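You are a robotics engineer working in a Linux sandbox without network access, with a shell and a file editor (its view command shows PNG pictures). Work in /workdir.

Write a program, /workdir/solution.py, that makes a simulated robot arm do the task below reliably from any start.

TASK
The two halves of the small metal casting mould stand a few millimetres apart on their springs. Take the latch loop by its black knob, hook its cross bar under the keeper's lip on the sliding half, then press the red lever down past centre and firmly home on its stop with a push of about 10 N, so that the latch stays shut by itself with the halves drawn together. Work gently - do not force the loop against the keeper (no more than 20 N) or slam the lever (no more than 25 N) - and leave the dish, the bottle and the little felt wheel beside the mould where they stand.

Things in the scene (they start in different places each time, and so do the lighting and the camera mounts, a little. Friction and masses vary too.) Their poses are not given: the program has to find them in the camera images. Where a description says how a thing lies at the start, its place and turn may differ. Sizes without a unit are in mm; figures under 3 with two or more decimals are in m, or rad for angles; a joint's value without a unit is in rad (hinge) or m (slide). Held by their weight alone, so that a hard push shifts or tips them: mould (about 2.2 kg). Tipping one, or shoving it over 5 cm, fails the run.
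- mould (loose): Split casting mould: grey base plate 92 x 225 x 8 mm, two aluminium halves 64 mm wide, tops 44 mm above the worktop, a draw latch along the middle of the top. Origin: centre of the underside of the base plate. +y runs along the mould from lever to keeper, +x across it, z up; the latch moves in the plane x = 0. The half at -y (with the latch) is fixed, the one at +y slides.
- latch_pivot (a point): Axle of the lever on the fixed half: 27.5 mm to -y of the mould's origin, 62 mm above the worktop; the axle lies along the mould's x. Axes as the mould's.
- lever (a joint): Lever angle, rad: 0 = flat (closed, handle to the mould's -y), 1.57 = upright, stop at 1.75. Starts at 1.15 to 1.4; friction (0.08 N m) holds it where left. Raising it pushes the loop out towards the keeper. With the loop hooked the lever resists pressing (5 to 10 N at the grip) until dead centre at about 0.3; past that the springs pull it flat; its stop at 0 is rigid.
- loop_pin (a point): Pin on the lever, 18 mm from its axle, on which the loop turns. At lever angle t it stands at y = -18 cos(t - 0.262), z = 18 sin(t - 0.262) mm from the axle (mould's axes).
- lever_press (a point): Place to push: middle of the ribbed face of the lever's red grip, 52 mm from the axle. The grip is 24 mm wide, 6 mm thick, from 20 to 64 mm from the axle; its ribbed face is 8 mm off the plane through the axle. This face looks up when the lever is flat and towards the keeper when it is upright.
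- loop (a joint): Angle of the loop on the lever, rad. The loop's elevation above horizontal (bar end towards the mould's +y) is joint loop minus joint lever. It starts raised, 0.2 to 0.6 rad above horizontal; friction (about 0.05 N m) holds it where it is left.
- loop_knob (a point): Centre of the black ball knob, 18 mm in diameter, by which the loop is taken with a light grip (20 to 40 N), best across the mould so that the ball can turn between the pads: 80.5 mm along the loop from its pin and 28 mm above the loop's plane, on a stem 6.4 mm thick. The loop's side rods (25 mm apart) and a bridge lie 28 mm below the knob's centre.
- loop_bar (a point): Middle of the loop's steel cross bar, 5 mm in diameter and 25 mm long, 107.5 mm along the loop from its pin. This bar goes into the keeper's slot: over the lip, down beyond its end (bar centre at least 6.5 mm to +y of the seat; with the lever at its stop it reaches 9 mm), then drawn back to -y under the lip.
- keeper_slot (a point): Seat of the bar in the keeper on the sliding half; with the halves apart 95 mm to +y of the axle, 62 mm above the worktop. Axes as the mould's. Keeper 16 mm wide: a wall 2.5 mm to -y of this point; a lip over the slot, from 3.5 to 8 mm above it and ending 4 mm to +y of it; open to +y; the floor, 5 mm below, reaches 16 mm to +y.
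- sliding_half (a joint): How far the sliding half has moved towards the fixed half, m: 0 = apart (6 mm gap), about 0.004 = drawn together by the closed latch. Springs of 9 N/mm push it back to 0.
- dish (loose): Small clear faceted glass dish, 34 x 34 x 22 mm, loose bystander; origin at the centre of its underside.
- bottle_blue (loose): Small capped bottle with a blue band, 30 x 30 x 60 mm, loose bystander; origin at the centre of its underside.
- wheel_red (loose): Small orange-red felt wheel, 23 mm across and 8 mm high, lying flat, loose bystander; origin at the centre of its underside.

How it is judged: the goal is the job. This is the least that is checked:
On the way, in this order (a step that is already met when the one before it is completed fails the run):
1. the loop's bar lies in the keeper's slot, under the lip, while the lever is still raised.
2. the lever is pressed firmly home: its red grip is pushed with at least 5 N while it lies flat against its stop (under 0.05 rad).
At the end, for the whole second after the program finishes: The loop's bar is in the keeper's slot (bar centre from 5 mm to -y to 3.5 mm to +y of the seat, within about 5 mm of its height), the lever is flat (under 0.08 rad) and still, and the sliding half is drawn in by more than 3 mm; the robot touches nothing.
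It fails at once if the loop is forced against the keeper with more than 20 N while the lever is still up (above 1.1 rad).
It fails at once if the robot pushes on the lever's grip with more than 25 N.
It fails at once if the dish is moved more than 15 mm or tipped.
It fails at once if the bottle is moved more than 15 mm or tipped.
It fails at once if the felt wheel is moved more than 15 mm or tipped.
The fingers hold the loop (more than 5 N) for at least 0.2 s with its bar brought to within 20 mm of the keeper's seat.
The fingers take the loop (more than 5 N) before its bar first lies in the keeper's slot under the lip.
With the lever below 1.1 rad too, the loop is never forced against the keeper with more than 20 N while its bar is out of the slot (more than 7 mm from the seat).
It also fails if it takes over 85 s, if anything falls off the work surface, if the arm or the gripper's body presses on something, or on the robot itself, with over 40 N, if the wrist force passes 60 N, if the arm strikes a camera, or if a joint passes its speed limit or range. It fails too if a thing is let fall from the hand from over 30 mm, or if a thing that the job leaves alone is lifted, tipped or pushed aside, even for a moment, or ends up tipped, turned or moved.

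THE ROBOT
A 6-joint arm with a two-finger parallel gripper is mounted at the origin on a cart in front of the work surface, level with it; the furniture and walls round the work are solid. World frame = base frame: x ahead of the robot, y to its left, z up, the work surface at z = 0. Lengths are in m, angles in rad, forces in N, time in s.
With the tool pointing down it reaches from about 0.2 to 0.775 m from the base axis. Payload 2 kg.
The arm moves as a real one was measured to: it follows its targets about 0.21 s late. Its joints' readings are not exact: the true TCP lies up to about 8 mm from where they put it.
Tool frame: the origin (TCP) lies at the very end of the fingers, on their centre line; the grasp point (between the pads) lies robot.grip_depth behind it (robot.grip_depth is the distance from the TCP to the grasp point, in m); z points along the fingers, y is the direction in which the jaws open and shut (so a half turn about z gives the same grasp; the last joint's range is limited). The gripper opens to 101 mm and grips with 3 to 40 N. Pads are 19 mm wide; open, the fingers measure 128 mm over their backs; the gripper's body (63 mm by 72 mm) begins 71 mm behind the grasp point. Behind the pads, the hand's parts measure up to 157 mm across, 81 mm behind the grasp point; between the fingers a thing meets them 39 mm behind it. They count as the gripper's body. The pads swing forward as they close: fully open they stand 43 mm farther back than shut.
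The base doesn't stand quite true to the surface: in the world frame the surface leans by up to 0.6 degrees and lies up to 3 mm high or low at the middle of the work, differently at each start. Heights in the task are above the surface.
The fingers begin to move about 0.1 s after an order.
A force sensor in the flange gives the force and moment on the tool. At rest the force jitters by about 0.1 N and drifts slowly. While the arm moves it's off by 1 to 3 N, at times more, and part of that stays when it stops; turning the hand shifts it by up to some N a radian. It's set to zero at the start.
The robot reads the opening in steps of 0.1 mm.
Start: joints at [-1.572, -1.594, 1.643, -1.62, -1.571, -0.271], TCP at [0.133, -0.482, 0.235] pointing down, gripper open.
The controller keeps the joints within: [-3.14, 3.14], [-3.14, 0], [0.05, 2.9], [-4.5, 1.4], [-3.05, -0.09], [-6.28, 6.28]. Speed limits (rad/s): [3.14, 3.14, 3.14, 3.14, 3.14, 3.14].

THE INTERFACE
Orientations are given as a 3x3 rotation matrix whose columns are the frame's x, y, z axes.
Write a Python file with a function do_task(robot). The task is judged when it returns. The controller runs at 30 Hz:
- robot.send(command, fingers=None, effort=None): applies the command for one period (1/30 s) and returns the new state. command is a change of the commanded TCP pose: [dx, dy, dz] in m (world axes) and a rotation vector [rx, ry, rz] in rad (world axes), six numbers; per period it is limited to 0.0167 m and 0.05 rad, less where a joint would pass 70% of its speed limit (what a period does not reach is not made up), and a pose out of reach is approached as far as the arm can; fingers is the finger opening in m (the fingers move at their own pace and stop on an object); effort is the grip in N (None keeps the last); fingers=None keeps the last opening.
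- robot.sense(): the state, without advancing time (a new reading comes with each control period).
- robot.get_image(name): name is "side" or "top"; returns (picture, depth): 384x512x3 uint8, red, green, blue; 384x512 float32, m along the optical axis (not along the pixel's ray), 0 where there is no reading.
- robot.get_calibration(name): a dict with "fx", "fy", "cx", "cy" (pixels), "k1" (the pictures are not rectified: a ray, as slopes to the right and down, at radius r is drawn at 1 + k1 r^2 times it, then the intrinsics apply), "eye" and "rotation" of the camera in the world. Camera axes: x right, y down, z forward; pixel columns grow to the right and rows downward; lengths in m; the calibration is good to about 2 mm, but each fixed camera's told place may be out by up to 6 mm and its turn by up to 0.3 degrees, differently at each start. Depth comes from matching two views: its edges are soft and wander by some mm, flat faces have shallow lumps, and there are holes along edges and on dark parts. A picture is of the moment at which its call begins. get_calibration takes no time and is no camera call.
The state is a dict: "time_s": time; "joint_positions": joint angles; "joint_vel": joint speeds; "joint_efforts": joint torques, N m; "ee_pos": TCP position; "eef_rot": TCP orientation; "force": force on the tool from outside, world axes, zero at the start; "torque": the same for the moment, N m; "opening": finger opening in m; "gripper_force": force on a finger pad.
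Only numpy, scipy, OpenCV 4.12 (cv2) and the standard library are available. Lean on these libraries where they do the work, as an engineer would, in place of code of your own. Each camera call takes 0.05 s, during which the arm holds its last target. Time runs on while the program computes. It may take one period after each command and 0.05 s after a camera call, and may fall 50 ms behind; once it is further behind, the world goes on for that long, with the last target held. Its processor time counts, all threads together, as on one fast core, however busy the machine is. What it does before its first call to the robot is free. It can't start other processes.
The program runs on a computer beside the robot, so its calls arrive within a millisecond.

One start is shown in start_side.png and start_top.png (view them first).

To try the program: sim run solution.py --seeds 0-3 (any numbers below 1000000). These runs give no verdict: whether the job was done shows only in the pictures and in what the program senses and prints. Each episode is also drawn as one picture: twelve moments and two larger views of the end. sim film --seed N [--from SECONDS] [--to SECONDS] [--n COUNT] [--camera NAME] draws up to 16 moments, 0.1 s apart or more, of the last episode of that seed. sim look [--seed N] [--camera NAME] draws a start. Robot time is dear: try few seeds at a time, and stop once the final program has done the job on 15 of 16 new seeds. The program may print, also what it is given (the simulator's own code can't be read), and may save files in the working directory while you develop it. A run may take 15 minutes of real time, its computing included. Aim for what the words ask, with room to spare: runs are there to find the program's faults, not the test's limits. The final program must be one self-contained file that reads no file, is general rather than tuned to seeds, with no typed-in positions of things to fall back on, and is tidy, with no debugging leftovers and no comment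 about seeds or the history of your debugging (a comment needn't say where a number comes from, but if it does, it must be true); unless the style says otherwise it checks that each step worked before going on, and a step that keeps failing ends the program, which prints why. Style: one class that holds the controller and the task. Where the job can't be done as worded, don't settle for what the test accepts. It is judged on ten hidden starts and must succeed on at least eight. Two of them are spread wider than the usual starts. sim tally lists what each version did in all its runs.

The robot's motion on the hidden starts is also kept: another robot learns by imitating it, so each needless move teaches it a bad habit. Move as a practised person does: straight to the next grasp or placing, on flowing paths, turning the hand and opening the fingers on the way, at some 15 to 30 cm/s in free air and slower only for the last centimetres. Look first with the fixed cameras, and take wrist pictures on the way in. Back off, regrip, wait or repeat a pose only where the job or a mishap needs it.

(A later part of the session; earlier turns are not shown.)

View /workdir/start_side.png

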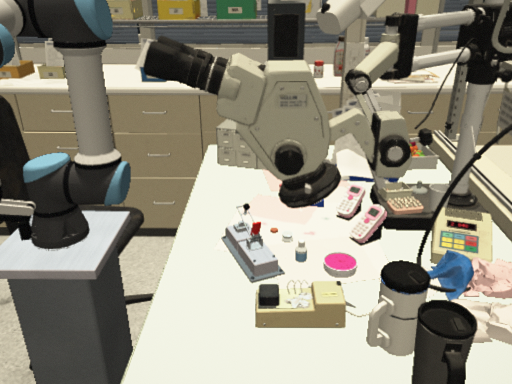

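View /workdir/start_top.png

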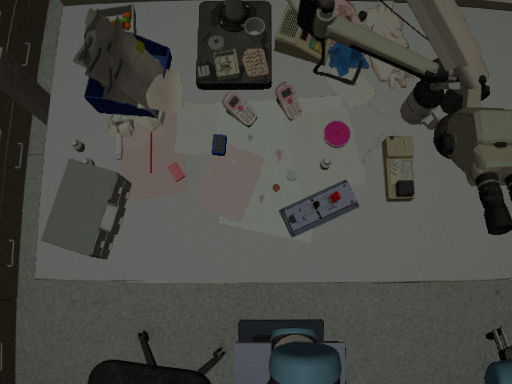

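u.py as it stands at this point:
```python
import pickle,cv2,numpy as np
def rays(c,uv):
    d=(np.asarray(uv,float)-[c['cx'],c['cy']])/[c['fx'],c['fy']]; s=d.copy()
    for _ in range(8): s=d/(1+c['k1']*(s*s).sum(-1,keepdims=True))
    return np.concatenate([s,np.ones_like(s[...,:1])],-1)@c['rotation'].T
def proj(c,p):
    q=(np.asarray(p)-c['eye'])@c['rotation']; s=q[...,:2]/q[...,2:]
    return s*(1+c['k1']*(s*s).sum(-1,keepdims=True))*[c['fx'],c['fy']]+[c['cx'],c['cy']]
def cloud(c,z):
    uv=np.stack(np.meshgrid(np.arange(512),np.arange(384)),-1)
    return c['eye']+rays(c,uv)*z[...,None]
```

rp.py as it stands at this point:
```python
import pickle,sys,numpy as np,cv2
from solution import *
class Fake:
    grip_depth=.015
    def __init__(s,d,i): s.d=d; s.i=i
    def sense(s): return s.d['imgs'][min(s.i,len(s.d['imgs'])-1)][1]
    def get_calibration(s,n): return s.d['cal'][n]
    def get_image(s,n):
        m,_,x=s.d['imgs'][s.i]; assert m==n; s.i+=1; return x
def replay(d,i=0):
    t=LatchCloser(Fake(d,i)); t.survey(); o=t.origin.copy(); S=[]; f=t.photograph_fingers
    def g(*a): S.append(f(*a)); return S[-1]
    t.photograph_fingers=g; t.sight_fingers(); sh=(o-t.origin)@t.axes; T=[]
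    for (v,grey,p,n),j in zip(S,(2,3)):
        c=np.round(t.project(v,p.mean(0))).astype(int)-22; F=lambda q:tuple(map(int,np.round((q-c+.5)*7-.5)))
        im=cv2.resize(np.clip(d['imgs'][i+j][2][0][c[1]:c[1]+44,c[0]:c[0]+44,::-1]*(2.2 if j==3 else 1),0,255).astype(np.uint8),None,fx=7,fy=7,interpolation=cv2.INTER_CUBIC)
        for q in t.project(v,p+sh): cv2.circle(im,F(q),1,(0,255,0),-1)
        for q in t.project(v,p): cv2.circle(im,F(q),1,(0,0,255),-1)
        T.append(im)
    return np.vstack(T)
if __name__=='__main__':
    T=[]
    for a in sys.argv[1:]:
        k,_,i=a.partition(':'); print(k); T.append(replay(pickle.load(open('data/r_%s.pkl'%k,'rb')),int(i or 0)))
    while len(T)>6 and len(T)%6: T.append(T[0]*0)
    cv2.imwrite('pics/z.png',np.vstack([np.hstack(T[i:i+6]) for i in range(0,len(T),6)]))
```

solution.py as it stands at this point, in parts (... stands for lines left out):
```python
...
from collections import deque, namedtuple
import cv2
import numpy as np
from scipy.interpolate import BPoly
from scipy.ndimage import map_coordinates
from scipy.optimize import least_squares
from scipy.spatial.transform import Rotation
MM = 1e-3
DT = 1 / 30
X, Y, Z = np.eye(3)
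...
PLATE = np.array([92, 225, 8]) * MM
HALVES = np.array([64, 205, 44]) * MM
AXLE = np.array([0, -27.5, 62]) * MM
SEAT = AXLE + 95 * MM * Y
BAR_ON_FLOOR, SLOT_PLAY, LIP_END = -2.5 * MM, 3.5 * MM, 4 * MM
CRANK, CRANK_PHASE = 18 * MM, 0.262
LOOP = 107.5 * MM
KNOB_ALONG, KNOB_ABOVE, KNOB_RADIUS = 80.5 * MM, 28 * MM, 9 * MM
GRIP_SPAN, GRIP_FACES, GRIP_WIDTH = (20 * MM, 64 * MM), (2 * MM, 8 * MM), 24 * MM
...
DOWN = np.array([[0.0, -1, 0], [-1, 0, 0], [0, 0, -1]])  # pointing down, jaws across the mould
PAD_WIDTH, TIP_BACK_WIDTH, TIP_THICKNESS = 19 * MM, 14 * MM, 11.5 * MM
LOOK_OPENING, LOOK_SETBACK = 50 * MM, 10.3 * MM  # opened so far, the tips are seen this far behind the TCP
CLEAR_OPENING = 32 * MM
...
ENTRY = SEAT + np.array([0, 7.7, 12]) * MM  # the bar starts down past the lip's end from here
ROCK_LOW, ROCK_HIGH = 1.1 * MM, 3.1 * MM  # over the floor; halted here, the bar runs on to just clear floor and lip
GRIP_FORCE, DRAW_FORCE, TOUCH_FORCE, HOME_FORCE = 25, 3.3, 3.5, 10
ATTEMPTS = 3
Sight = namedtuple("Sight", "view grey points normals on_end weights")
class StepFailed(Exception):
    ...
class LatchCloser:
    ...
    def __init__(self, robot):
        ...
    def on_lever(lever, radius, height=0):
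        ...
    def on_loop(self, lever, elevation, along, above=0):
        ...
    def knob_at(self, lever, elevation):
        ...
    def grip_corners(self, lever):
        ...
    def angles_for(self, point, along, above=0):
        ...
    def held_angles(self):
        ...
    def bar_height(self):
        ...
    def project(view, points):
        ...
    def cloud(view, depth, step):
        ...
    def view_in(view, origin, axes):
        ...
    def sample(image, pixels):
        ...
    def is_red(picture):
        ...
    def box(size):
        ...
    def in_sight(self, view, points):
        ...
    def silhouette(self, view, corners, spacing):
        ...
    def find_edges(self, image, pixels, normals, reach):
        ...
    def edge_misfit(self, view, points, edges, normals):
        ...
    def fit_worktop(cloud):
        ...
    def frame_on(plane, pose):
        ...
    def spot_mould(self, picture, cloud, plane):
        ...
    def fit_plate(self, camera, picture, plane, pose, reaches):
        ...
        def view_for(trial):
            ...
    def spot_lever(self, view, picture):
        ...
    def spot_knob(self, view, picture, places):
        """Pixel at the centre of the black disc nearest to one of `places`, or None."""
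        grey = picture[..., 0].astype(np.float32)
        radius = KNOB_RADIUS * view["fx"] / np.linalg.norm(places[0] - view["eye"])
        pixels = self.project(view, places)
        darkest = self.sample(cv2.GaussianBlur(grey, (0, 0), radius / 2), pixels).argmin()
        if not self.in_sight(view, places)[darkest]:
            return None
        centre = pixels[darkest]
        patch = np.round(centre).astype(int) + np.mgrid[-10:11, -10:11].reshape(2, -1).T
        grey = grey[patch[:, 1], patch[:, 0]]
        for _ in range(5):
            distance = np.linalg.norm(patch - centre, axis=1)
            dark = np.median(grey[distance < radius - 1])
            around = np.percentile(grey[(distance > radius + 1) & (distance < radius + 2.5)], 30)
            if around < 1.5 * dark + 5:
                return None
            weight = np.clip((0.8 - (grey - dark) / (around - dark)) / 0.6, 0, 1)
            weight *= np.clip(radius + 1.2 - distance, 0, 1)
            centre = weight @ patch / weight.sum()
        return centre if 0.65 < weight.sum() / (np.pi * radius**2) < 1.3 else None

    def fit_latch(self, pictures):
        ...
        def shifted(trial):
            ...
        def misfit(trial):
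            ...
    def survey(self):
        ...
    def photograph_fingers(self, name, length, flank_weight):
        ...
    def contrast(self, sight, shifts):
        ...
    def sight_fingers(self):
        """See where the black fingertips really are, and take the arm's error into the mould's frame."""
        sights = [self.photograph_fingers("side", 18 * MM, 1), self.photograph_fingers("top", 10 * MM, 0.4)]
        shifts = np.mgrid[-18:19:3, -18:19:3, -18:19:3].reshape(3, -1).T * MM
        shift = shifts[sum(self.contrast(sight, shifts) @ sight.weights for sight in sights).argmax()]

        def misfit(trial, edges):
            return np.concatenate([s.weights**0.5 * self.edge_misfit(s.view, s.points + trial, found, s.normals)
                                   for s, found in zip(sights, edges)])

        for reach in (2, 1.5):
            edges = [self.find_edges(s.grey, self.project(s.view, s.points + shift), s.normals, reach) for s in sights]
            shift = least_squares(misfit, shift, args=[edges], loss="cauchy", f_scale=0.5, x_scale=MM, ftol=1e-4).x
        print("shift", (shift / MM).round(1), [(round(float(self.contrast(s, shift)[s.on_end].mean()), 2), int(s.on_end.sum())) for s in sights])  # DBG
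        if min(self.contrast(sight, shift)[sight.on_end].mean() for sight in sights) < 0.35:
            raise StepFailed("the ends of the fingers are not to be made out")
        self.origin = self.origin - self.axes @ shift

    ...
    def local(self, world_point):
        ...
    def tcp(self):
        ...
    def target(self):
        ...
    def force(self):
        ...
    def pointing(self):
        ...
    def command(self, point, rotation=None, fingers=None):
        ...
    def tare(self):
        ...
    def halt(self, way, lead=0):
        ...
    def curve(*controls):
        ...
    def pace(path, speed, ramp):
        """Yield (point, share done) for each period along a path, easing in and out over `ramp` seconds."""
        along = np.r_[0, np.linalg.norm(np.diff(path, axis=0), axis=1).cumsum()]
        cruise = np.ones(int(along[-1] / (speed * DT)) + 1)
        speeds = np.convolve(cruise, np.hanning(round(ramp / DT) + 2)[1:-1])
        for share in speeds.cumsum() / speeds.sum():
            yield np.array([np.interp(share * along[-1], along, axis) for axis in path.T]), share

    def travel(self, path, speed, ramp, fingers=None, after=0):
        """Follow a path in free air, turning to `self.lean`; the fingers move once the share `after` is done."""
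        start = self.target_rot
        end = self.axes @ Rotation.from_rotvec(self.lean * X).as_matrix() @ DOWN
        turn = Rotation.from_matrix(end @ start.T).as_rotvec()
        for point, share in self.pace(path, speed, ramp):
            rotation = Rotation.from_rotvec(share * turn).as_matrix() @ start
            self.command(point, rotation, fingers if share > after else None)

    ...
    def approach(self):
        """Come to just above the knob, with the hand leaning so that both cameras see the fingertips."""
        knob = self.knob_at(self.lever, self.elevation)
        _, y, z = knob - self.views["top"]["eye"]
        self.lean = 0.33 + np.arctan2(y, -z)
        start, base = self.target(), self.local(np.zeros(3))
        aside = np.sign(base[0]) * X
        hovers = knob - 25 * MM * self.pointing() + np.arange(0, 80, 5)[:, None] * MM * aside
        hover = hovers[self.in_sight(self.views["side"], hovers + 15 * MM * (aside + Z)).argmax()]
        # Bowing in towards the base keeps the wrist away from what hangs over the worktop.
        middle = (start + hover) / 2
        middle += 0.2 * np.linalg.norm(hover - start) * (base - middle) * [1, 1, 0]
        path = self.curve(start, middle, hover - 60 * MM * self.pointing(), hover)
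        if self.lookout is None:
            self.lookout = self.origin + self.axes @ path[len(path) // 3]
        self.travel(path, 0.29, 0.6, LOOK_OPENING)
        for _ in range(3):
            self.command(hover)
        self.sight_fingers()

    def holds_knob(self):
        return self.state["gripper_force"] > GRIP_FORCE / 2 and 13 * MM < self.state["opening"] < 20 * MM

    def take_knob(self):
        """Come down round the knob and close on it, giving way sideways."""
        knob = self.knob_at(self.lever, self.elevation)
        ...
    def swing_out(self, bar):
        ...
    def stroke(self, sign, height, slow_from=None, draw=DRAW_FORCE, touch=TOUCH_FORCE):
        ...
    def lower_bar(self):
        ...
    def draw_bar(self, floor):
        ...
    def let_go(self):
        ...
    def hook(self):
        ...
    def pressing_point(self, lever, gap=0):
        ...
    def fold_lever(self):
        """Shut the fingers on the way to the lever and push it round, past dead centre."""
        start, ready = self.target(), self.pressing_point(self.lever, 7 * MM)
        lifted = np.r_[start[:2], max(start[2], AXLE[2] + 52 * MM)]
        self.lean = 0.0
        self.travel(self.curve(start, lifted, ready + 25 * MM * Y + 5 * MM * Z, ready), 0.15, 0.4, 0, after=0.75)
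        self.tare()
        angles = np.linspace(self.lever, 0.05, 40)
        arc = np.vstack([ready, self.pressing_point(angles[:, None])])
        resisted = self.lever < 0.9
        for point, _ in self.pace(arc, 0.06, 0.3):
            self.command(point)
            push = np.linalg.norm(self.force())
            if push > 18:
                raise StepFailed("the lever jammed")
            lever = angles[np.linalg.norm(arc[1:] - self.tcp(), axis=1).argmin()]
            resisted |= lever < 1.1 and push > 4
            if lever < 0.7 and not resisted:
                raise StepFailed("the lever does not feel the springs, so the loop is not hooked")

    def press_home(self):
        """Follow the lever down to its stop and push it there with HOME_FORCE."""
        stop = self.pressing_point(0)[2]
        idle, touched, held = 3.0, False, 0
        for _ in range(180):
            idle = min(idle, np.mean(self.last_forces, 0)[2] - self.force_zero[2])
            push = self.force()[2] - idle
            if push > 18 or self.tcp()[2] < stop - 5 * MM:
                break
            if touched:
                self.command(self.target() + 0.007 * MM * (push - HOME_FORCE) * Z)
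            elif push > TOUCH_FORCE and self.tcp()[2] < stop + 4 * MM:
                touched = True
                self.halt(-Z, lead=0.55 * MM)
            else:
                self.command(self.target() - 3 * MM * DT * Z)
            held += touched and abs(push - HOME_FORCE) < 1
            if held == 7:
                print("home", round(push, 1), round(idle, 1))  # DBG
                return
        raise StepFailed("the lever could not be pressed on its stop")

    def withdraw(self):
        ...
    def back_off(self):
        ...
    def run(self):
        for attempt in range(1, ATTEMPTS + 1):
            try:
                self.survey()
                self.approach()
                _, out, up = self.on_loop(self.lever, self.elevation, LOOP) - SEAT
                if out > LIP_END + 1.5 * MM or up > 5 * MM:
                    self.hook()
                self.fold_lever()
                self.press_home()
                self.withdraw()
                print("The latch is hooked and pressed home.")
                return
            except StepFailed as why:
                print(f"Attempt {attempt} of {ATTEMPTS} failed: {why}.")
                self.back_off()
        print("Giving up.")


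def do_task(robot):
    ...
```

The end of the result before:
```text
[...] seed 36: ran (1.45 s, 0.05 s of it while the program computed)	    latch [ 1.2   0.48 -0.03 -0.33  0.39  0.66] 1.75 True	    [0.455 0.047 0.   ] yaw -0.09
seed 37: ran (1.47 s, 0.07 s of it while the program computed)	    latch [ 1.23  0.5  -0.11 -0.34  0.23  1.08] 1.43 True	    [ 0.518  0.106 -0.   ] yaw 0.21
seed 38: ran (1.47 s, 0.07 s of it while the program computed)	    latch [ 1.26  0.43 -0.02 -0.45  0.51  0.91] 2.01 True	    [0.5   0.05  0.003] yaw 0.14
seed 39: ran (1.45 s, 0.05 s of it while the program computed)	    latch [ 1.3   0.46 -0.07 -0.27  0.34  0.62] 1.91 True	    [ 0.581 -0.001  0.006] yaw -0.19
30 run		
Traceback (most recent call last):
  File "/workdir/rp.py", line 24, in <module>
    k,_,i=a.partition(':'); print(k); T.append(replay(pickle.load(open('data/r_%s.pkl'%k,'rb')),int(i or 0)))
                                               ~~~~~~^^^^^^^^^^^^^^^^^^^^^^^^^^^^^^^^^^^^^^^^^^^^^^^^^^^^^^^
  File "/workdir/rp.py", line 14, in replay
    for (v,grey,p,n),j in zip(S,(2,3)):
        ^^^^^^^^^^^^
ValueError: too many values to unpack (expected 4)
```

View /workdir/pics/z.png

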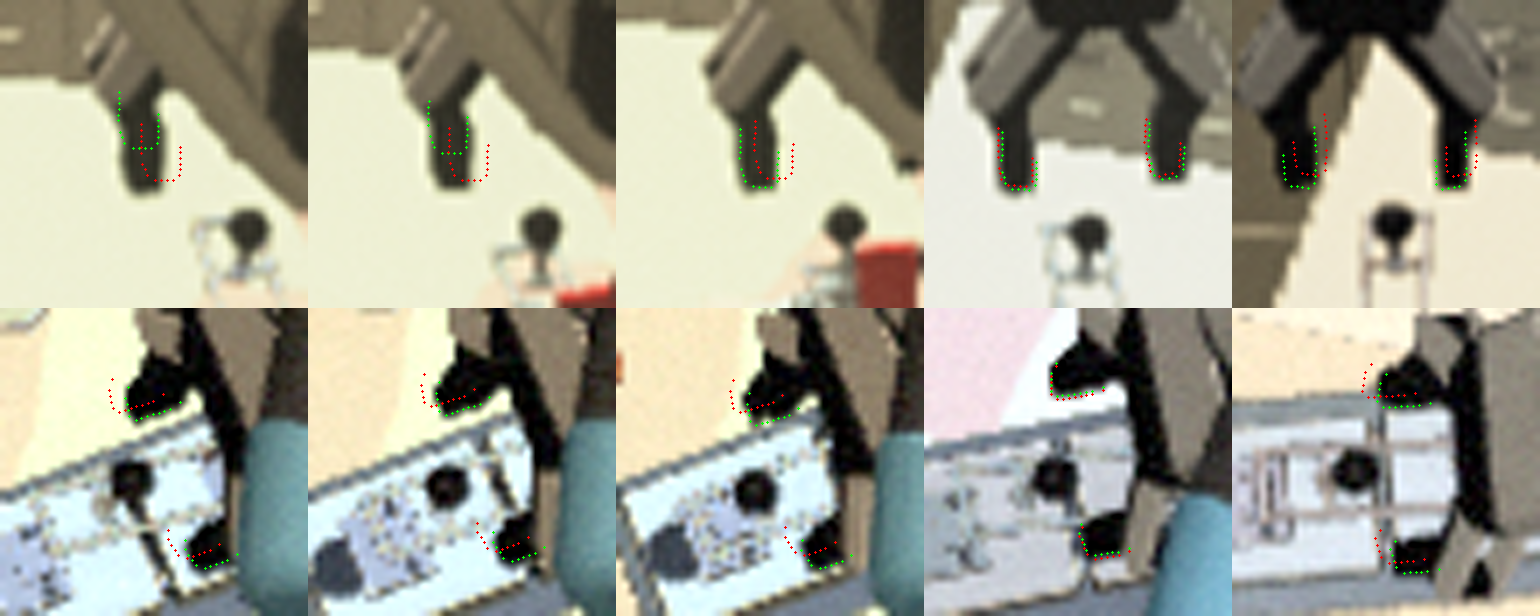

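```bash
cd /workdir; sed -i 's/(v,grey,p,n),j/(v,grey,p,n,_,_),j/' rp.py
cat solution.py wrap.txt > dev.py; : > o.txt; for s in 8 15 23 25 35; do sim run dev.py --seeds $s >> o.txt; done; grep -v -e drawn -e approach -e withdraw -e printed -e ' run$' o.txt
python3 rp.py bad8:0 bad8:4 bad8:8 0.28903 0.29490 0.31744 0.28293 0.30066 0.30162 0.29117 0.31892 $(grep -oP 'key \K\S+' o.txt) | grep shift
cat > cl.py <<'E'
from u import *
import re,sys
from scipy.spatial import cKDTree
from scipy.ndimage import median_filter
def fk(q):
    T=np.diag([-1.,-1,1,1]); out=[]
    for t,d,a,al in zip(q,[.1625,0,0,.1333,.0997,.0996],[0,-.425,-.3922,0,0,0],[np.pi/2,0,0,np.pi/2,-np.pi/2,0]):
        c,s,ca,sa=np.cos(t),np.sin(t),np.cos(al),np.sin(al); T=T@np.array([[c,-s*ca,s*sa,a*c],[s,c*ca,-c*sa,a*s],[0,sa,ca,d],[0,0,0,1]]); out.append(T)
    return out
for k in re.findall(r'key (\S+)',open(sys.argv[1]).read()):
    d=pickle.load(open('data/r_%s.pkl'%k,'rb')); P=[]
    for n,_,(im,z) in d['imgs'][:2]:
        ok=(z>0)&(cv2.dilate(z,np.ones((3,3)))-cv2.erode(z,np.ones((3,3)))<.03); p=cloud(d['cal'][n],z)[ok]; P.append(p[(p[:,0]>.33)&(p[:,2]>.17)])
    tree=cKDTree(np.vstack(P)); best=(9,)
    for l in d['log'][::3]:
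        F=fk(l[5]['joint_positions']); o=[f[:3,3] for f in F]; z=lambda i:F[i][:3,2]
        for nm,a,b,r in(('fore',o[1],o[2],.045),('w1',o[2]-.025*z(2),o[3],.045),('w2',o[3]-.025*z(3),o[4],.045),('w3',o[4]-.025*z(4),o[5],.045),('hand',o[5],l[5]['ee_pos'],.06)):
            best=min(best,(tree.query(np.linspace(a,b,10))[0].min()-r,nm,l[0],round(l[1],1)))
    p=np.array([l[5]['ee_pos'] for l in d['log']]); t=np.array([l[1] for l in d['log']])
    print(k,best,'tool',((l[5]['ee_pos']-o[5])@F[5][:3,:3]).round(3),'vmax',(np.linalg.norm(np.diff(p,axis=0),axis=1)/np.diff(t)).max().round(2))
E
python3 cl.py o.txt
```

View /workdir/pics/z.png

```text
seed 8: ran (17.35 s, 0.05 s of it while the program computed)
  peaks (forces smoothed over 0.04 s; joint_speed as a share of its limit): {'wrist_N': 10.47, 'joint_speed': 0.21}
    latch [ 1.22  0.48 -0.32 -0.09  0.08  0.97] 1.78 True
    shift [-7.6 -4.3 -0. ] [(0.81, 4), (0.77, 8)]
    floor -0.0015122048364623608 [ 0.   5.4 -1.6]
    rise 4.5
    end [ 0.   3.6 -0.8]
    home 9.7 0.3
    The latch is hooked and pressed home.
    key 0.28782 origin [0.583 0.036 0.004] yaw 0.29
      take_knob   3.4-4.5 Fmin [-3.9 -1.2 -1.2] Fmax [1.  2.3 2.9] end [-0.2 52.2 62.1]
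      lower_bar   4.5-7.4 Fmin [-3.1 -3.3 -0.9] Fmax [0.6 2.1 7.1] end [-0.5 82.3 16.2]
      draw_bar    7.4-10.6 Fmin [-2.1  0.2 -3.5] Fmax [1.1 4.  8. ] end [-0.7 80.1 16.3]
      fold_lever  10.6-13.2 Fmin [-1.7 -2.  -1.2] Fmax [0.4 3.5 7.3] end [  0.1 -43.   15.8]
      press_home  13.3-15.2 Fmin [-3.5 -0.   0.2] Fmax [ 0.3  2.8 10.1] end [  0.2 -44.2   7.9]
seed 15: ran (17.65 s, 0.05 s of it while the program computed)
  peaks (forces smoothed over 0.04 s; joint_speed as a share of its limit): {'wrist_N': 11.19, 'joint_speed': 0.33}
    latch [ 1.25  0.38  0.03 -0.41  0.61  0.21] 1.97 True
    shift [-3.5 -0.6 -2.4] [(0.76, 10), (0.77, 8)]
    floor -0.0021885746371686776 [ 0.   5.5 -2.3]
    rise 4.6
    end [ 0.   3.7 -1.5]
    home 10.5 -0.4
    The latch is hooked and pressed home.
    key 0.28528 origin [0.475 0.194 0.004] yaw -0.46
      take_knob   3.6-4.7 Fmin [-6.2 -1.7 -0.4] Fmax [1.6 1.5 1.9] end [-0.5 62.  57.8]
      lower_bar   4.8-7.5 Fmin [-4.1 -3.2 -0.9] Fmax [0.5 1.8 7.6] end [-1.1 86.4 17. ]
      draw_bar    7.6-10.8 Fmin [-2.7 -3.3 -2.6] Fmax [1.4 5.9 8.4] end [-1.1 83.9 17.3]
      fold_lever  10.8-13.4 Fmin [-0.7 -3.2 -1.4] Fmax [1.4 2.9 9. ] end [  0.3 -42.9  15.7]
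      press_home  13.4-15.6 Fmin [-3.6 -2.7 -0.6] Fmax [ 1.1  0.5 10.1] end [  0.1 -44.1   6. ]
seed 23: ran (16.87 s, 0.07 s of it while the program computed)
  peaks (forces smoothed over 0.04 s; joint_speed as a share of its limit): {'wrist_N': 10.2, 'joint_speed': 0.26}
    latch [ 1.32  0.42 -0.01 -0.26 -0.03  1.27] 3.39 False
    shift [-0.7 -7.5 -7.4] [(0.89, 8), (0.71, 15)]
    floor -0.0015369417271459823 [ 0.   5.5 -1.6]
    rise 4.4
    end [ 0.   3.5 -1.1]
    home 9.4 -0.4
    The latch is hooked and pressed home.
    key 0.28707 origin [0.595 0.011 0.007] yaw -0.39
      take_knob   3.4-4.5 Fmin [-4.5 -3.6 -0.4] Fmax [1.3 1.3 1.8] end [-0.3 59.2 60.1]
      lower_bar   4.5-7.3 Fmin [-3.  -3.1 -0.2] Fmax [1.  2.  7.3] end [-0.8 84.5 16.8]
      draw_bar    7.3-10.4 Fmin [-2.  -1.1 -3.4] Fmax [1.4 5.5 8. ] end [-1.  81.9 16.8]
      fold_lever  10.5-13.1 Fmin [-1.  -0.9 -1.7] Fmax [2.5 4.1 5. ] end [  0.3 -42.8  15.8]
      press_home  13.1-14.8 Fmin [-3.4 -1.8 -0.6] Fmax [ 0.7 -0.4  9.2] end [  0.2 -44.1   8.4]
seed 25: ran (16.37 s, 0.07 s of it while the program computed)
  peaks (forces smoothed over 0.04 s; joint_speed as a share of its limit): {'wrist_N': 10.64, 'joint_speed': 0.27}
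    latch [ 1.31  0.42 -0.02 -0.24  0.35  0.7 ] 1.09 True
    shift [ -9.   -3.4 -10.8] [(0.77, 8), (0.81, 8)]
    floor -0.0013196563072102804 [ 0.   5.5 -1.4]
    rise 4.6
    end [ 0.   3.7 -0.6]
    home 9.9 -0.7
    The latch is hooked and pressed home.
    key 0.30116 origin [ 0.439 -0.106  0.006] yaw -0.13
      take_knob   2.7-3.8 Fmin [-1.2 -0.8 -0.5] Fmax [2.7 1.7 2.1] end [ 0.2 56.2 59.8]
      lower_bar   3.9-6.6 Fmin [-1.7 -3.1 -0.6] Fmax [1.3 1.8 6.8] end [ 0.8 82.  16.2]
      draw_bar    6.6-9.8 Fmin [-1.9  0.  -4.8] Fmax [1.7 4.4 8.5] end [ 0.7 79.6 16.4]
      fold_lever  9.8-12.4 Fmin [-1.6 -2.4 -1.3] Fmax [1.2 2.8 8.7] end [  0.2 -43.   15.8]
      press_home  12.5-14.3 Fmin [-3.3 -1.  -0.9] Fmax [0.7 2.5 9.5] end [  0.2 -44.2   7.3]
seed 35: ran (16.86 s, 0.06 s of it while the program computed)
  peaks (forces smoothed over 0.04 s; joint_speed as a share of its limit): {'wrist_N': 10.46, 'joint_speed': 0.22}
    latch [ 1.16  0.53 -0.4  -0.17 -0.    0.65] 2.49 True
    shift [-6.   1.4  3. ] [(0.83, 12), (0.4, 8)]
    floor -0.0018753989946873884 [ 0.   5.4 -2. ]
    rise 4.5
    end [ 0.   3.6 -1.5]
    home 9.7 -0.4
    The latch is hooked and pressed home.
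    key 0.30458 origin [ 0.527 -0.035  0.004] yaw 0.45
      take_knob   3.1-4.2 Fmin [-0.5 -1.7 -1. ] Fmax [5.3 2.6 3.3] end [ 0.5 47.3 64.4]
      lower_bar   4.2-7.2 Fmin [-0.7 -2.9 -1.3] Fmax [2.7 2.4 6.5] end [ 0.8 81.7 15.7]
      draw_bar    7.2-10.4 Fmin [-1.3  0.6 -3.2] Fmax [0.9 4.  7.3] end [ 0.7 79.5 15.7]
      fold_lever  10.4-13.1 Fmin [-1.6 -2.4 -0.9] Fmax [0.5 2.7 8.2] end [  0.1 -43.   15.8]
      press_home  13.1-14.8 Fmin [-3.3 -0.5 -0.5] Fmax [-0.1  3.1  9.6] end [  0.1 -44.2   8.4]
shift [-7.5 -4.3 -0. ] [(0.81, 4), (0.78, 8)]
shift [-7.4 -4.1  0.7] [(0.8, 4), (0.81, 8)]
shift [-7.1 -4.3 -0.3] [(0.77, 4), (0.77, 8)]
shift [ 1.4 -0.3 -1.4] [(0.74, 7), (0.82, 8)]
shift [-3.8 -5.2 -2.9] [(0.76, 8), (0.76, 8)]
shift [ -9.1   0.1 -10.3] [(0.69, 17), (0.77, 8)]
shift [-5.2 -2.  -4.8] [(0.77, 7), (0.66, 8)]
shift [-4.  -2.9 -8.5] [(0.78, 8), (0.76, 8)]
shift [-5.5 -2.9 -2.4] [(0.85, 15), (0.88, 8)]
shift [0.  0.5 1.7] [(0.84, 17), (0.84, 8)]
shift [-5.2  7.4 -5.1] [(0.89, 7), (0.64, 8)]
shift [-7.6 -4.3 -0. ] [(0.81, 4), (0.77, 8)]
shift [-3.5 -0.6 -2.4] [(0.76, 10), (0.77, 8)]
shift [-0.7 -7.5 -7.4] [(0.89, 8), (0.71, 15)]
shift [ -9.   -3.4 -10.8] [(0.77, 8), (0.81, 8)]
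shift [-6.   1.4  3. ] [(0.83, 12), (0.4, 8)]
0.28782 (np.float64(0.06853095086589708), 'w3', 'approach', 1.8) tool [-0.     0.001  0.233] vmax 0.29
0.28528 (np.float64(0.144284168966532), 'w3', 'approach', 1.8) tool [0.    0.001 0.233] vmax 0.29
0.28707 (np.float64(0.05047876921209887), 'w3', 'approach', 1.9) tool [-0.     0.001  0.233] vmax 0.29
0.30116 (np.float64(0.07096823529520646), 'w3', 'approach', 1.9) tool [-0.     0.001  0.233] vmax 0.29
0.30458 (np.float64(0.06131793682307515), 'w3', 'approach', 1.8) tool [-0.001  0.     0.233] vmax 0.29
```

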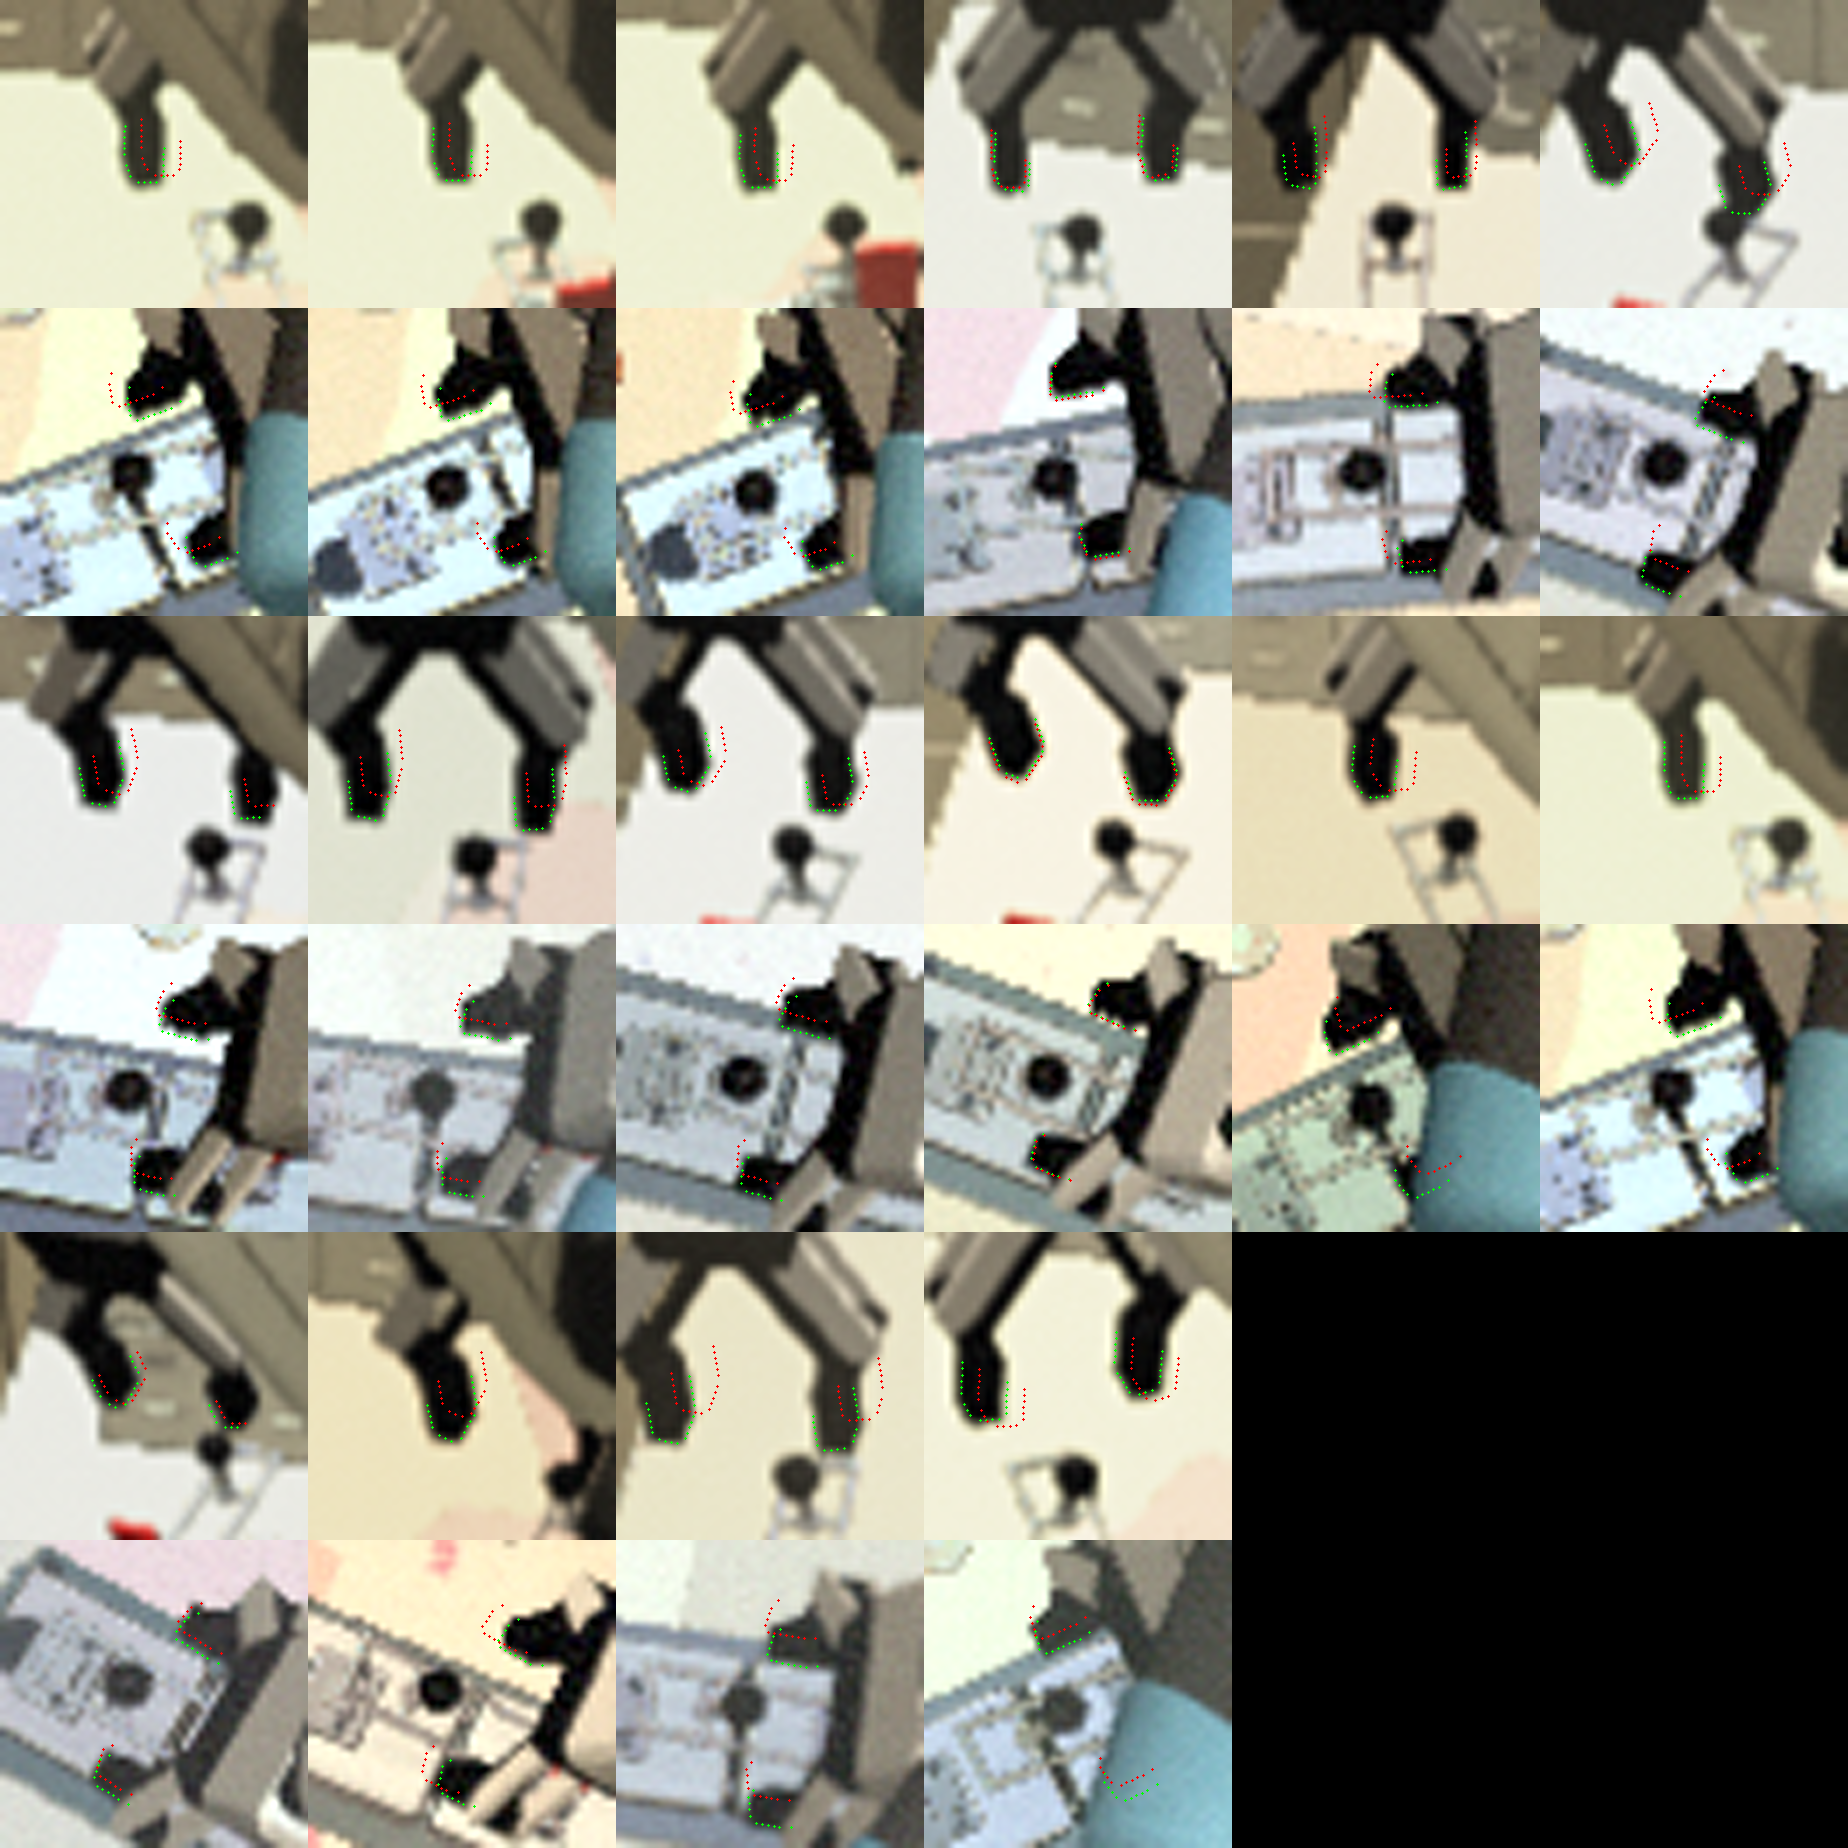

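```bash
cd /workdir; python3 - <<'E'
s=open('solution.py').read()
def rep(a,b):
    global s
    assert s.count(a)==1,a
    s=s.replace(a,b)
rep("min(self.contrast(sight, shift)[sight.on_end].mean() for sight in sights) < 0.35","min((self.contrast(sight, shift)[sight.on_end] > 0.4).sum() for sight in sights) < 2")
rep('''fingers=None, after=0):
        """Follow a path in free air, turning to `self.lean`; the fingers move once the share `after` is done."""''','''fingers=None, after=0, turn_late=False):
        """Follow a path in free air, turning to `self.lean`; the fingers move once the share `after` is done."""''')
rep("Rotation.from_rotvec(share * turn)","Rotation.from_rotvec((share**2 if turn_late else share) * turn)")
rep("0.6, LOOK_OPENING)","0.6, LOOK_OPENING, turn_late=True)")
rep("# Bowing in towards the base keeps the wrist away","# Bowing in towards the base and leaning late keep the wrist away")
rep("middle += 0.2 *","middle += 0.27 *")
rep('''"""Pixel at the centre of the black disc nearest to one of `places`, or None."""''','''"""Centre pixel of the knob's black disc, sought from the darkest of `places`; None if it is not there."""''')
rep("np.mean(self.last_forces, 0)[2] - self.force_zero[2])","(np.mean(self.last_forces, 0) - self.force_zero) @ self.axes[:, 2])")
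rep("idle, touched, held = 3.0, False, 0\n","idle = 3.0  # the sensor's reading out of contact: the least met on the way down\n        touched, held = False, 0\n")
rep("        resisted = self.lever < 0.9\n","        resisted = self.lever < 0.9  # a lever that is already well down has no springs left to feel\n")
rep('''                _, out, up = self.on_loop(self.lever, self.elevation, LOOP) - SEAT
                if out > LIP_END + 1.5 * MM or up > 5 * MM:
''','''                if not self.looks_hooked():
''')
rep('''    def holds_knob(self):''','''    def looks_hooked(self):
        _, out, up = self.on_loop(self.lever, self.elevation, LOOP) - SEAT
        return out < LIP_END + 1 * MM and up < 5 * MM

    def holds_knob(self):''')
open('dbg.py','w').write(s)
open('solution.py','w').write(''.join(l for l in s.splitlines(True) if '# DBG' not in l))
E
cat > tw4.txt <<'E'

def tweak(t,r):
    global ENTRY
    if MODE=='lip': ENTRY=ENTRY-2.6*MM*Y
    if MODE=='unhooked':
        ENTRY=ENTRY+2*MM*Y; f=t.draw_bar
        def g(fl):
            global ENTRY
            ENTRY=ENTRY-2*MM*Y; t.draw_bar=f
        t.draw_bar=g
    run=t.run
    def h():
        run(); t.back_off(); t.survey(); print('END lever',t.lever,'bar',((t.on_loop(t.lever,t.elevation,LOOP)-SEAT)/MM).round(1))
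    t.run=h
E
for m in lip:11 unhooked:14; do (cat dbg.py wrap.txt tw4.txt; echo "MODE='${m%:*}'") > dev.py; sim run dev.py --seeds ${m#*:}; done
cat > cl2.py <<'E'
import sys; sys.argv=['','/dev/null']
from cl import *
from solution import *
d=pickle.load(open('data/r_0.28707.pkl','rb')); P=[]
for n,_,(im,z) in d['imgs'][:2]:
    ok=(z>0)&(cv2.dilate(z,np.ones((3,3)))-cv2.erode(z,np.ones((3,3)))<.03); p=cloud(d['cal'][n],z)[ok]; P.append(p[(p[:,0]>.33)&(p[:,2]>.17)])
tree=cKDTree(np.vstack(P)); s0=d['imgs'][0][1]
class R:
    def __init__(s): s.s=dict(s0); s.L=[]
    def sense(s): return s.s
    def send(s,c,f,e): s.s=dict(s.s,ee_pos=s.s['ee_pos']+c[:3],eef_rot=Rotation.from_rotvec(c[3:]).as_matrix()@s.s['eef_rot']); s.L.append((s.s,np.linalg.norm(c[3:]))); return s.s
for x,y in((.6,0),(.56,-.1),(.6,-.13),(.4,-.13),(.5,.25)):
  for yaw in(-.7,0,.7):
    r=R(); t=LatchCloser(r); t.origin,t.axes=t.frame_on(np.zeros(3),(x,y,yaw)); t.lever,t.elevation=1.2,.5; t.sight_fingers=lambda:0
    t.views={n:t.view_in(dict(d['cal'][n],nearest=d['views'][n]['nearest']),t.origin,t.axes) for n in d['cal']}; t.approach(); q=s0['joint_positions']; best=(9,)
    for i,(s,_) in list(enumerate(r.L))[::4]:
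        def e(q): T=fk(q)[5]; return np.r_[T[:3,3]+.233*T[:3,2]-s['ee_pos'],T[:3,2]-s['eef_rot'][:,2]]
        q=least_squares(e,q,method='lm').x; F=fk(q); o=[f[:3,3] for f in F]; z=lambda i:F[i][:3,2]
        for nm,a,b,rr in(('fore',o[1],o[2],.045),('w1',o[2]-.025*z(2),o[3],.045),('w2',o[3]-.025*z(3),o[4],.045),('w3',o[4]-.025*z(4),o[5],.045)):
            best=min(best,(round(tree.query(np.linspace(a,b,10))[0].min()-rr,3),nm,round(i/len(r.L),2)))
    print(x,y,yaw,'lean %.2f'%t.lean,best,'maxrot %.3f'%max(l[1] for l in r.L))
E
python3 cl2.py
```

```text
seed 11: ran (19.97 s)
  peaks (forces smoothed over 0.04 s; joint_speed as a share of its limit): {'wrist_N': 9.99, 'joint_speed': 0.29}
  printed:
    latch [ 1.33  0.37 -0.08 -0.35  0.25  0.97] 2.2 True
    shift [-10.1  -8.3  -1.8] [(0.67, 12), (0.85, 20)]
    floor 0.01177083048671057 [ 0.   4.7 11.6]
    floor -0.0011884819730286628 [ 0.   4.8 -1.3]
    rise 4.1
    end [ 0.   3.  -0.5]
    home 9.8 -0.1
    The latch is hooked and pressed home.
    latch [ 0.06  0.04 -0.05 -0.15  0.46  1.19] 2.23 True
    END lever 0.061757138421667704 bar [ 0.  -5.2  1. ]
    key 0.27953 origin [ 0.568 -0.022 -0.001] yaw -0.47
      approach    0.1-3.1 Fmin [-1.5 -2.4 -1.8] Fmax [1.3 0.2 1.4] end [-0.9 44.3 96.2]
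      take_knob   3.2-4.4 Fmin [-2.  -2.3 -1.7] Fmax [0.2 0.8 1.3] end [-0.1 62.2 57. ]
      lower_bar   4.4-8.0 Fmin [-2.3 -4.1 -0.6] Fmax [1.4 3.8 8.6] end [-0.  83.7 17. ]
      draw_bar    8.0-11.0 Fmin [-2.5 -1.2 -3.3] Fmax [1.4 4.9 7.7] end [-0.2 81.2 17.2]
      fold_lever  11.0-13.7 Fmin [-1.2 -2.9 -0.7] Fmax [1.3 3.2 9.3] end [  0.2 -42.9  15.7]
      press_home  13.7-15.5 Fmin [-3.2 -0.9 -0.3] Fmax [1.1 0.6 9.7] end [  0.1 -44.1   7.8]
      withdraw    15.5-18.5 Fmin [-3.3 -1.3 -1.8] Fmax [1.8 1.1 9.9] end [-128.5 -273.5  147.5]
seed 11 drawn, picture: /workdir/pics/film_67_11.png
1 run
seed 14: ran (31.65 s, 0.12 s of it while the program computed)
  peaks (forces smoothed over 0.04 s; joint_speed as a share of its limit): {'wrist_N': 10.4, 'joint_speed': 0.25}
  printed:
    latch [ 1.21  0.51 -0.05 -0.19 -0.3   0.85] 1.23 True
    shift [-4.8  6.4 -0.1] [(0.81, 4), (0.8, 8)]
    floor -0.0002838923739306026 [ 0.   7.5 -0.3]
    Attempt 1 of 3 failed: the lever does not feel the springs, so the loop is not hooked.
    latch [ 0.62  0.88 -0.11 -0.14 -0.37  0.75] 1.29 True
    shift [-4.8  6.3 -0.8] [(0.91, 4), (0.67, 8)]
    floor -0.000224953092236857 [ 0.   5.4 -0.3]
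    rise 4.8
    end [0.  3.5 0.3]
    home 10.0 0.3
    The latch is hooked and pressed home.
    latch [ 0.06  0.05  0.09 -0.09 -0.32  1.23] 1.24 True
    END lever 0.06420206304233561 bar [ 0.  -5.3  2.2]
    key 0.27734 origin [0.513 0.132 0.002] yaw 0.37
      approach    0.1-14.2 Fmin [-1.7 -1.3 -1.5] Fmax [1.6 1.3 1. ] end [ -1.8   3.9 112.7]
      take_knob   3.5-15.5 Fmin [-0.6 -0.4 -0.7] Fmax [2.5 1.2 4. ] end [ 0.2 17.4 72.3]
      lower_bar   4.6-18.7 Fmin [-2.2 -4.3 -3.3] Fmax [1.3 1.5 8.9] end [ 0.6 82.7 17.4]
      fold_lever  7.4-24.6 Fmin [-2.5 -2.6 -2.3] Fmax [1.8 3.1 9.4] end [  0.2 -43.   15.8]
      draw_bar    18.7-22.0 Fmin [-2.4 -0.2 -3.5] Fmax [1.3 4.4 8.1] end [ 0.5 80.3 17.4]
      press_home  24.7-26.9 Fmin [-3.3 -0.9  0.1] Fmax [ 0.6  1.8 10.4] end [  0.2 -44.1   6.6]
      withdraw    26.9-30.1 Fmin [-3.4 -1.1 -1.1] Fmax [ 1.   1.7 10.3] end [-308.6 -161.4  150. ]
seed 14 drawn, picture: /workdir/pics/film_68_14.png
1 run
0.6 0 -0.7 lean 0.45 (np.float64(0.086), 'w3', 0.48) maxrot 0.026
0.6 0 0 lean 0.28 (np.float64(0.074), 'w3', 0.43) maxrot 0.010
0.6 0 0.7 lean 0.14 (np.float64(0.082), 'w3', 0.43) maxrot 0.011
0.56 -0.1 -0.7 lean 0.38 (np.float64(0.039), 'w3', 0.54) maxrot 0.029
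0.56 -0.1 0 lean 0.21 (np.float64(0.049), 'w3', 0.48) maxrot 0.009
0.56 -0.1 0.7 lean 0.10 (np.float64(0.058), 'w3', 0.49) maxrot 0.012
0.6 -0.13 -0.7 lean 0.38 (np.float64(0.013), 'w3', 0.52) maxrot 0.028
0.6 -0.13 0 lean 0.18 (np.float64(0.028), 'w3', 0.48) maxrot 0.009
0.6 -0.13 0.7 lean 0.07 (np.float64(0.039), 'w3', 0.48) maxrot 0.012
0.4 -0.13 -0.7 lean 0.28 (np.float64(0.093), 'w3', 0.64) maxrot 0.035
0.4 -0.13 0 lean 0.18 (np.float64(0.089), 'w3', 0.58) maxrot 0.011
0.4 -0.13 0.7 lean 0.17 (np.float64(0.087), 'w3', 0.58) maxrot 0.016
0.5 0.25 -0.7 lean 0.55 (np.float64(0.166), 'w2', 0.3) maxrot 0.023
0.5 0.25 0 lean 0.48 (np.float64(0.155), 'w3', 0.34) maxrot 0.011
0.5 0.25 0.7 lean 0.34 (np.float64(0.155), 'w3', 0.34) maxrot 0.011
```

```bash
cd /workdir; sed -i 's/middle += 0.27 \*/middle += 0.33 */' solution.py dbg.py; cat > tw5.txt <<'E'

def tweak(t,r):
    w=t.withdraw
    def h():
        z0=t.tcp()[2]; w()
        for sx in (-1,1):
            p=AXLE+np.array([31*sx,-44,-12])*MM
            t.travel(t.curve(t.target(),p+.07*Z,p+.07*Z,p),.12,.4)
            for _ in range(12): t.command(p)
            t.tare()
            while t.force()[2]<3.5 and t.tcp()[2]>.035: t.command(t.target()-.1*MM*Z)
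            t.halt(-Z,.55*MM)
            for _ in range(12): t.command(t.target())
            print('grip above top',round((z0-t.tcp()[2])/MM,2),t.force().round(1))
            t.travel(t.curve(t.target(),p+.05*Z),.12,.3)
    t.withdraw=h
E
cat dbg.py wrap.txt tw5.txt > dev.py; sim run dev.py --seeds 11 | head -14
```

```text
seed 11: ran (26.86 s, 0.06 s of it while the program computed)
  peaks (forces smoothed over 0.04 s; joint_speed as a share of its limit): {'wrist_N': 10.47, 'joint_speed': 0.29}
  printed:
    latch [ 1.33  0.37 -0.08 -0.35  0.25  0.97] 2.2 True
    shift [-10.2  -8.1  -1.5] [(0.66, 12), (0.83, 20)]
    floor -0.0011705682972843745 [ 0.   5.6 -1.2]
    rise 4.8
    end [ 0.   3.6 -0.5]
    home 9.7 0.1
    grip above top 25.94 [-3.7 -0.5  9.4]
    grip above top 25.81 [-4.3 -0.6  9. ]
    The latch is hooked and pressed home.
    key 0.27953 origin [ 0.581 -0.019  0.002] yaw -0.47
      approach    0.2-3.2 Fmin [-1.6 -2.4 -1.2] Fmax [1.2 0.3 1.3] end [-1.  44.3 96.2]
```

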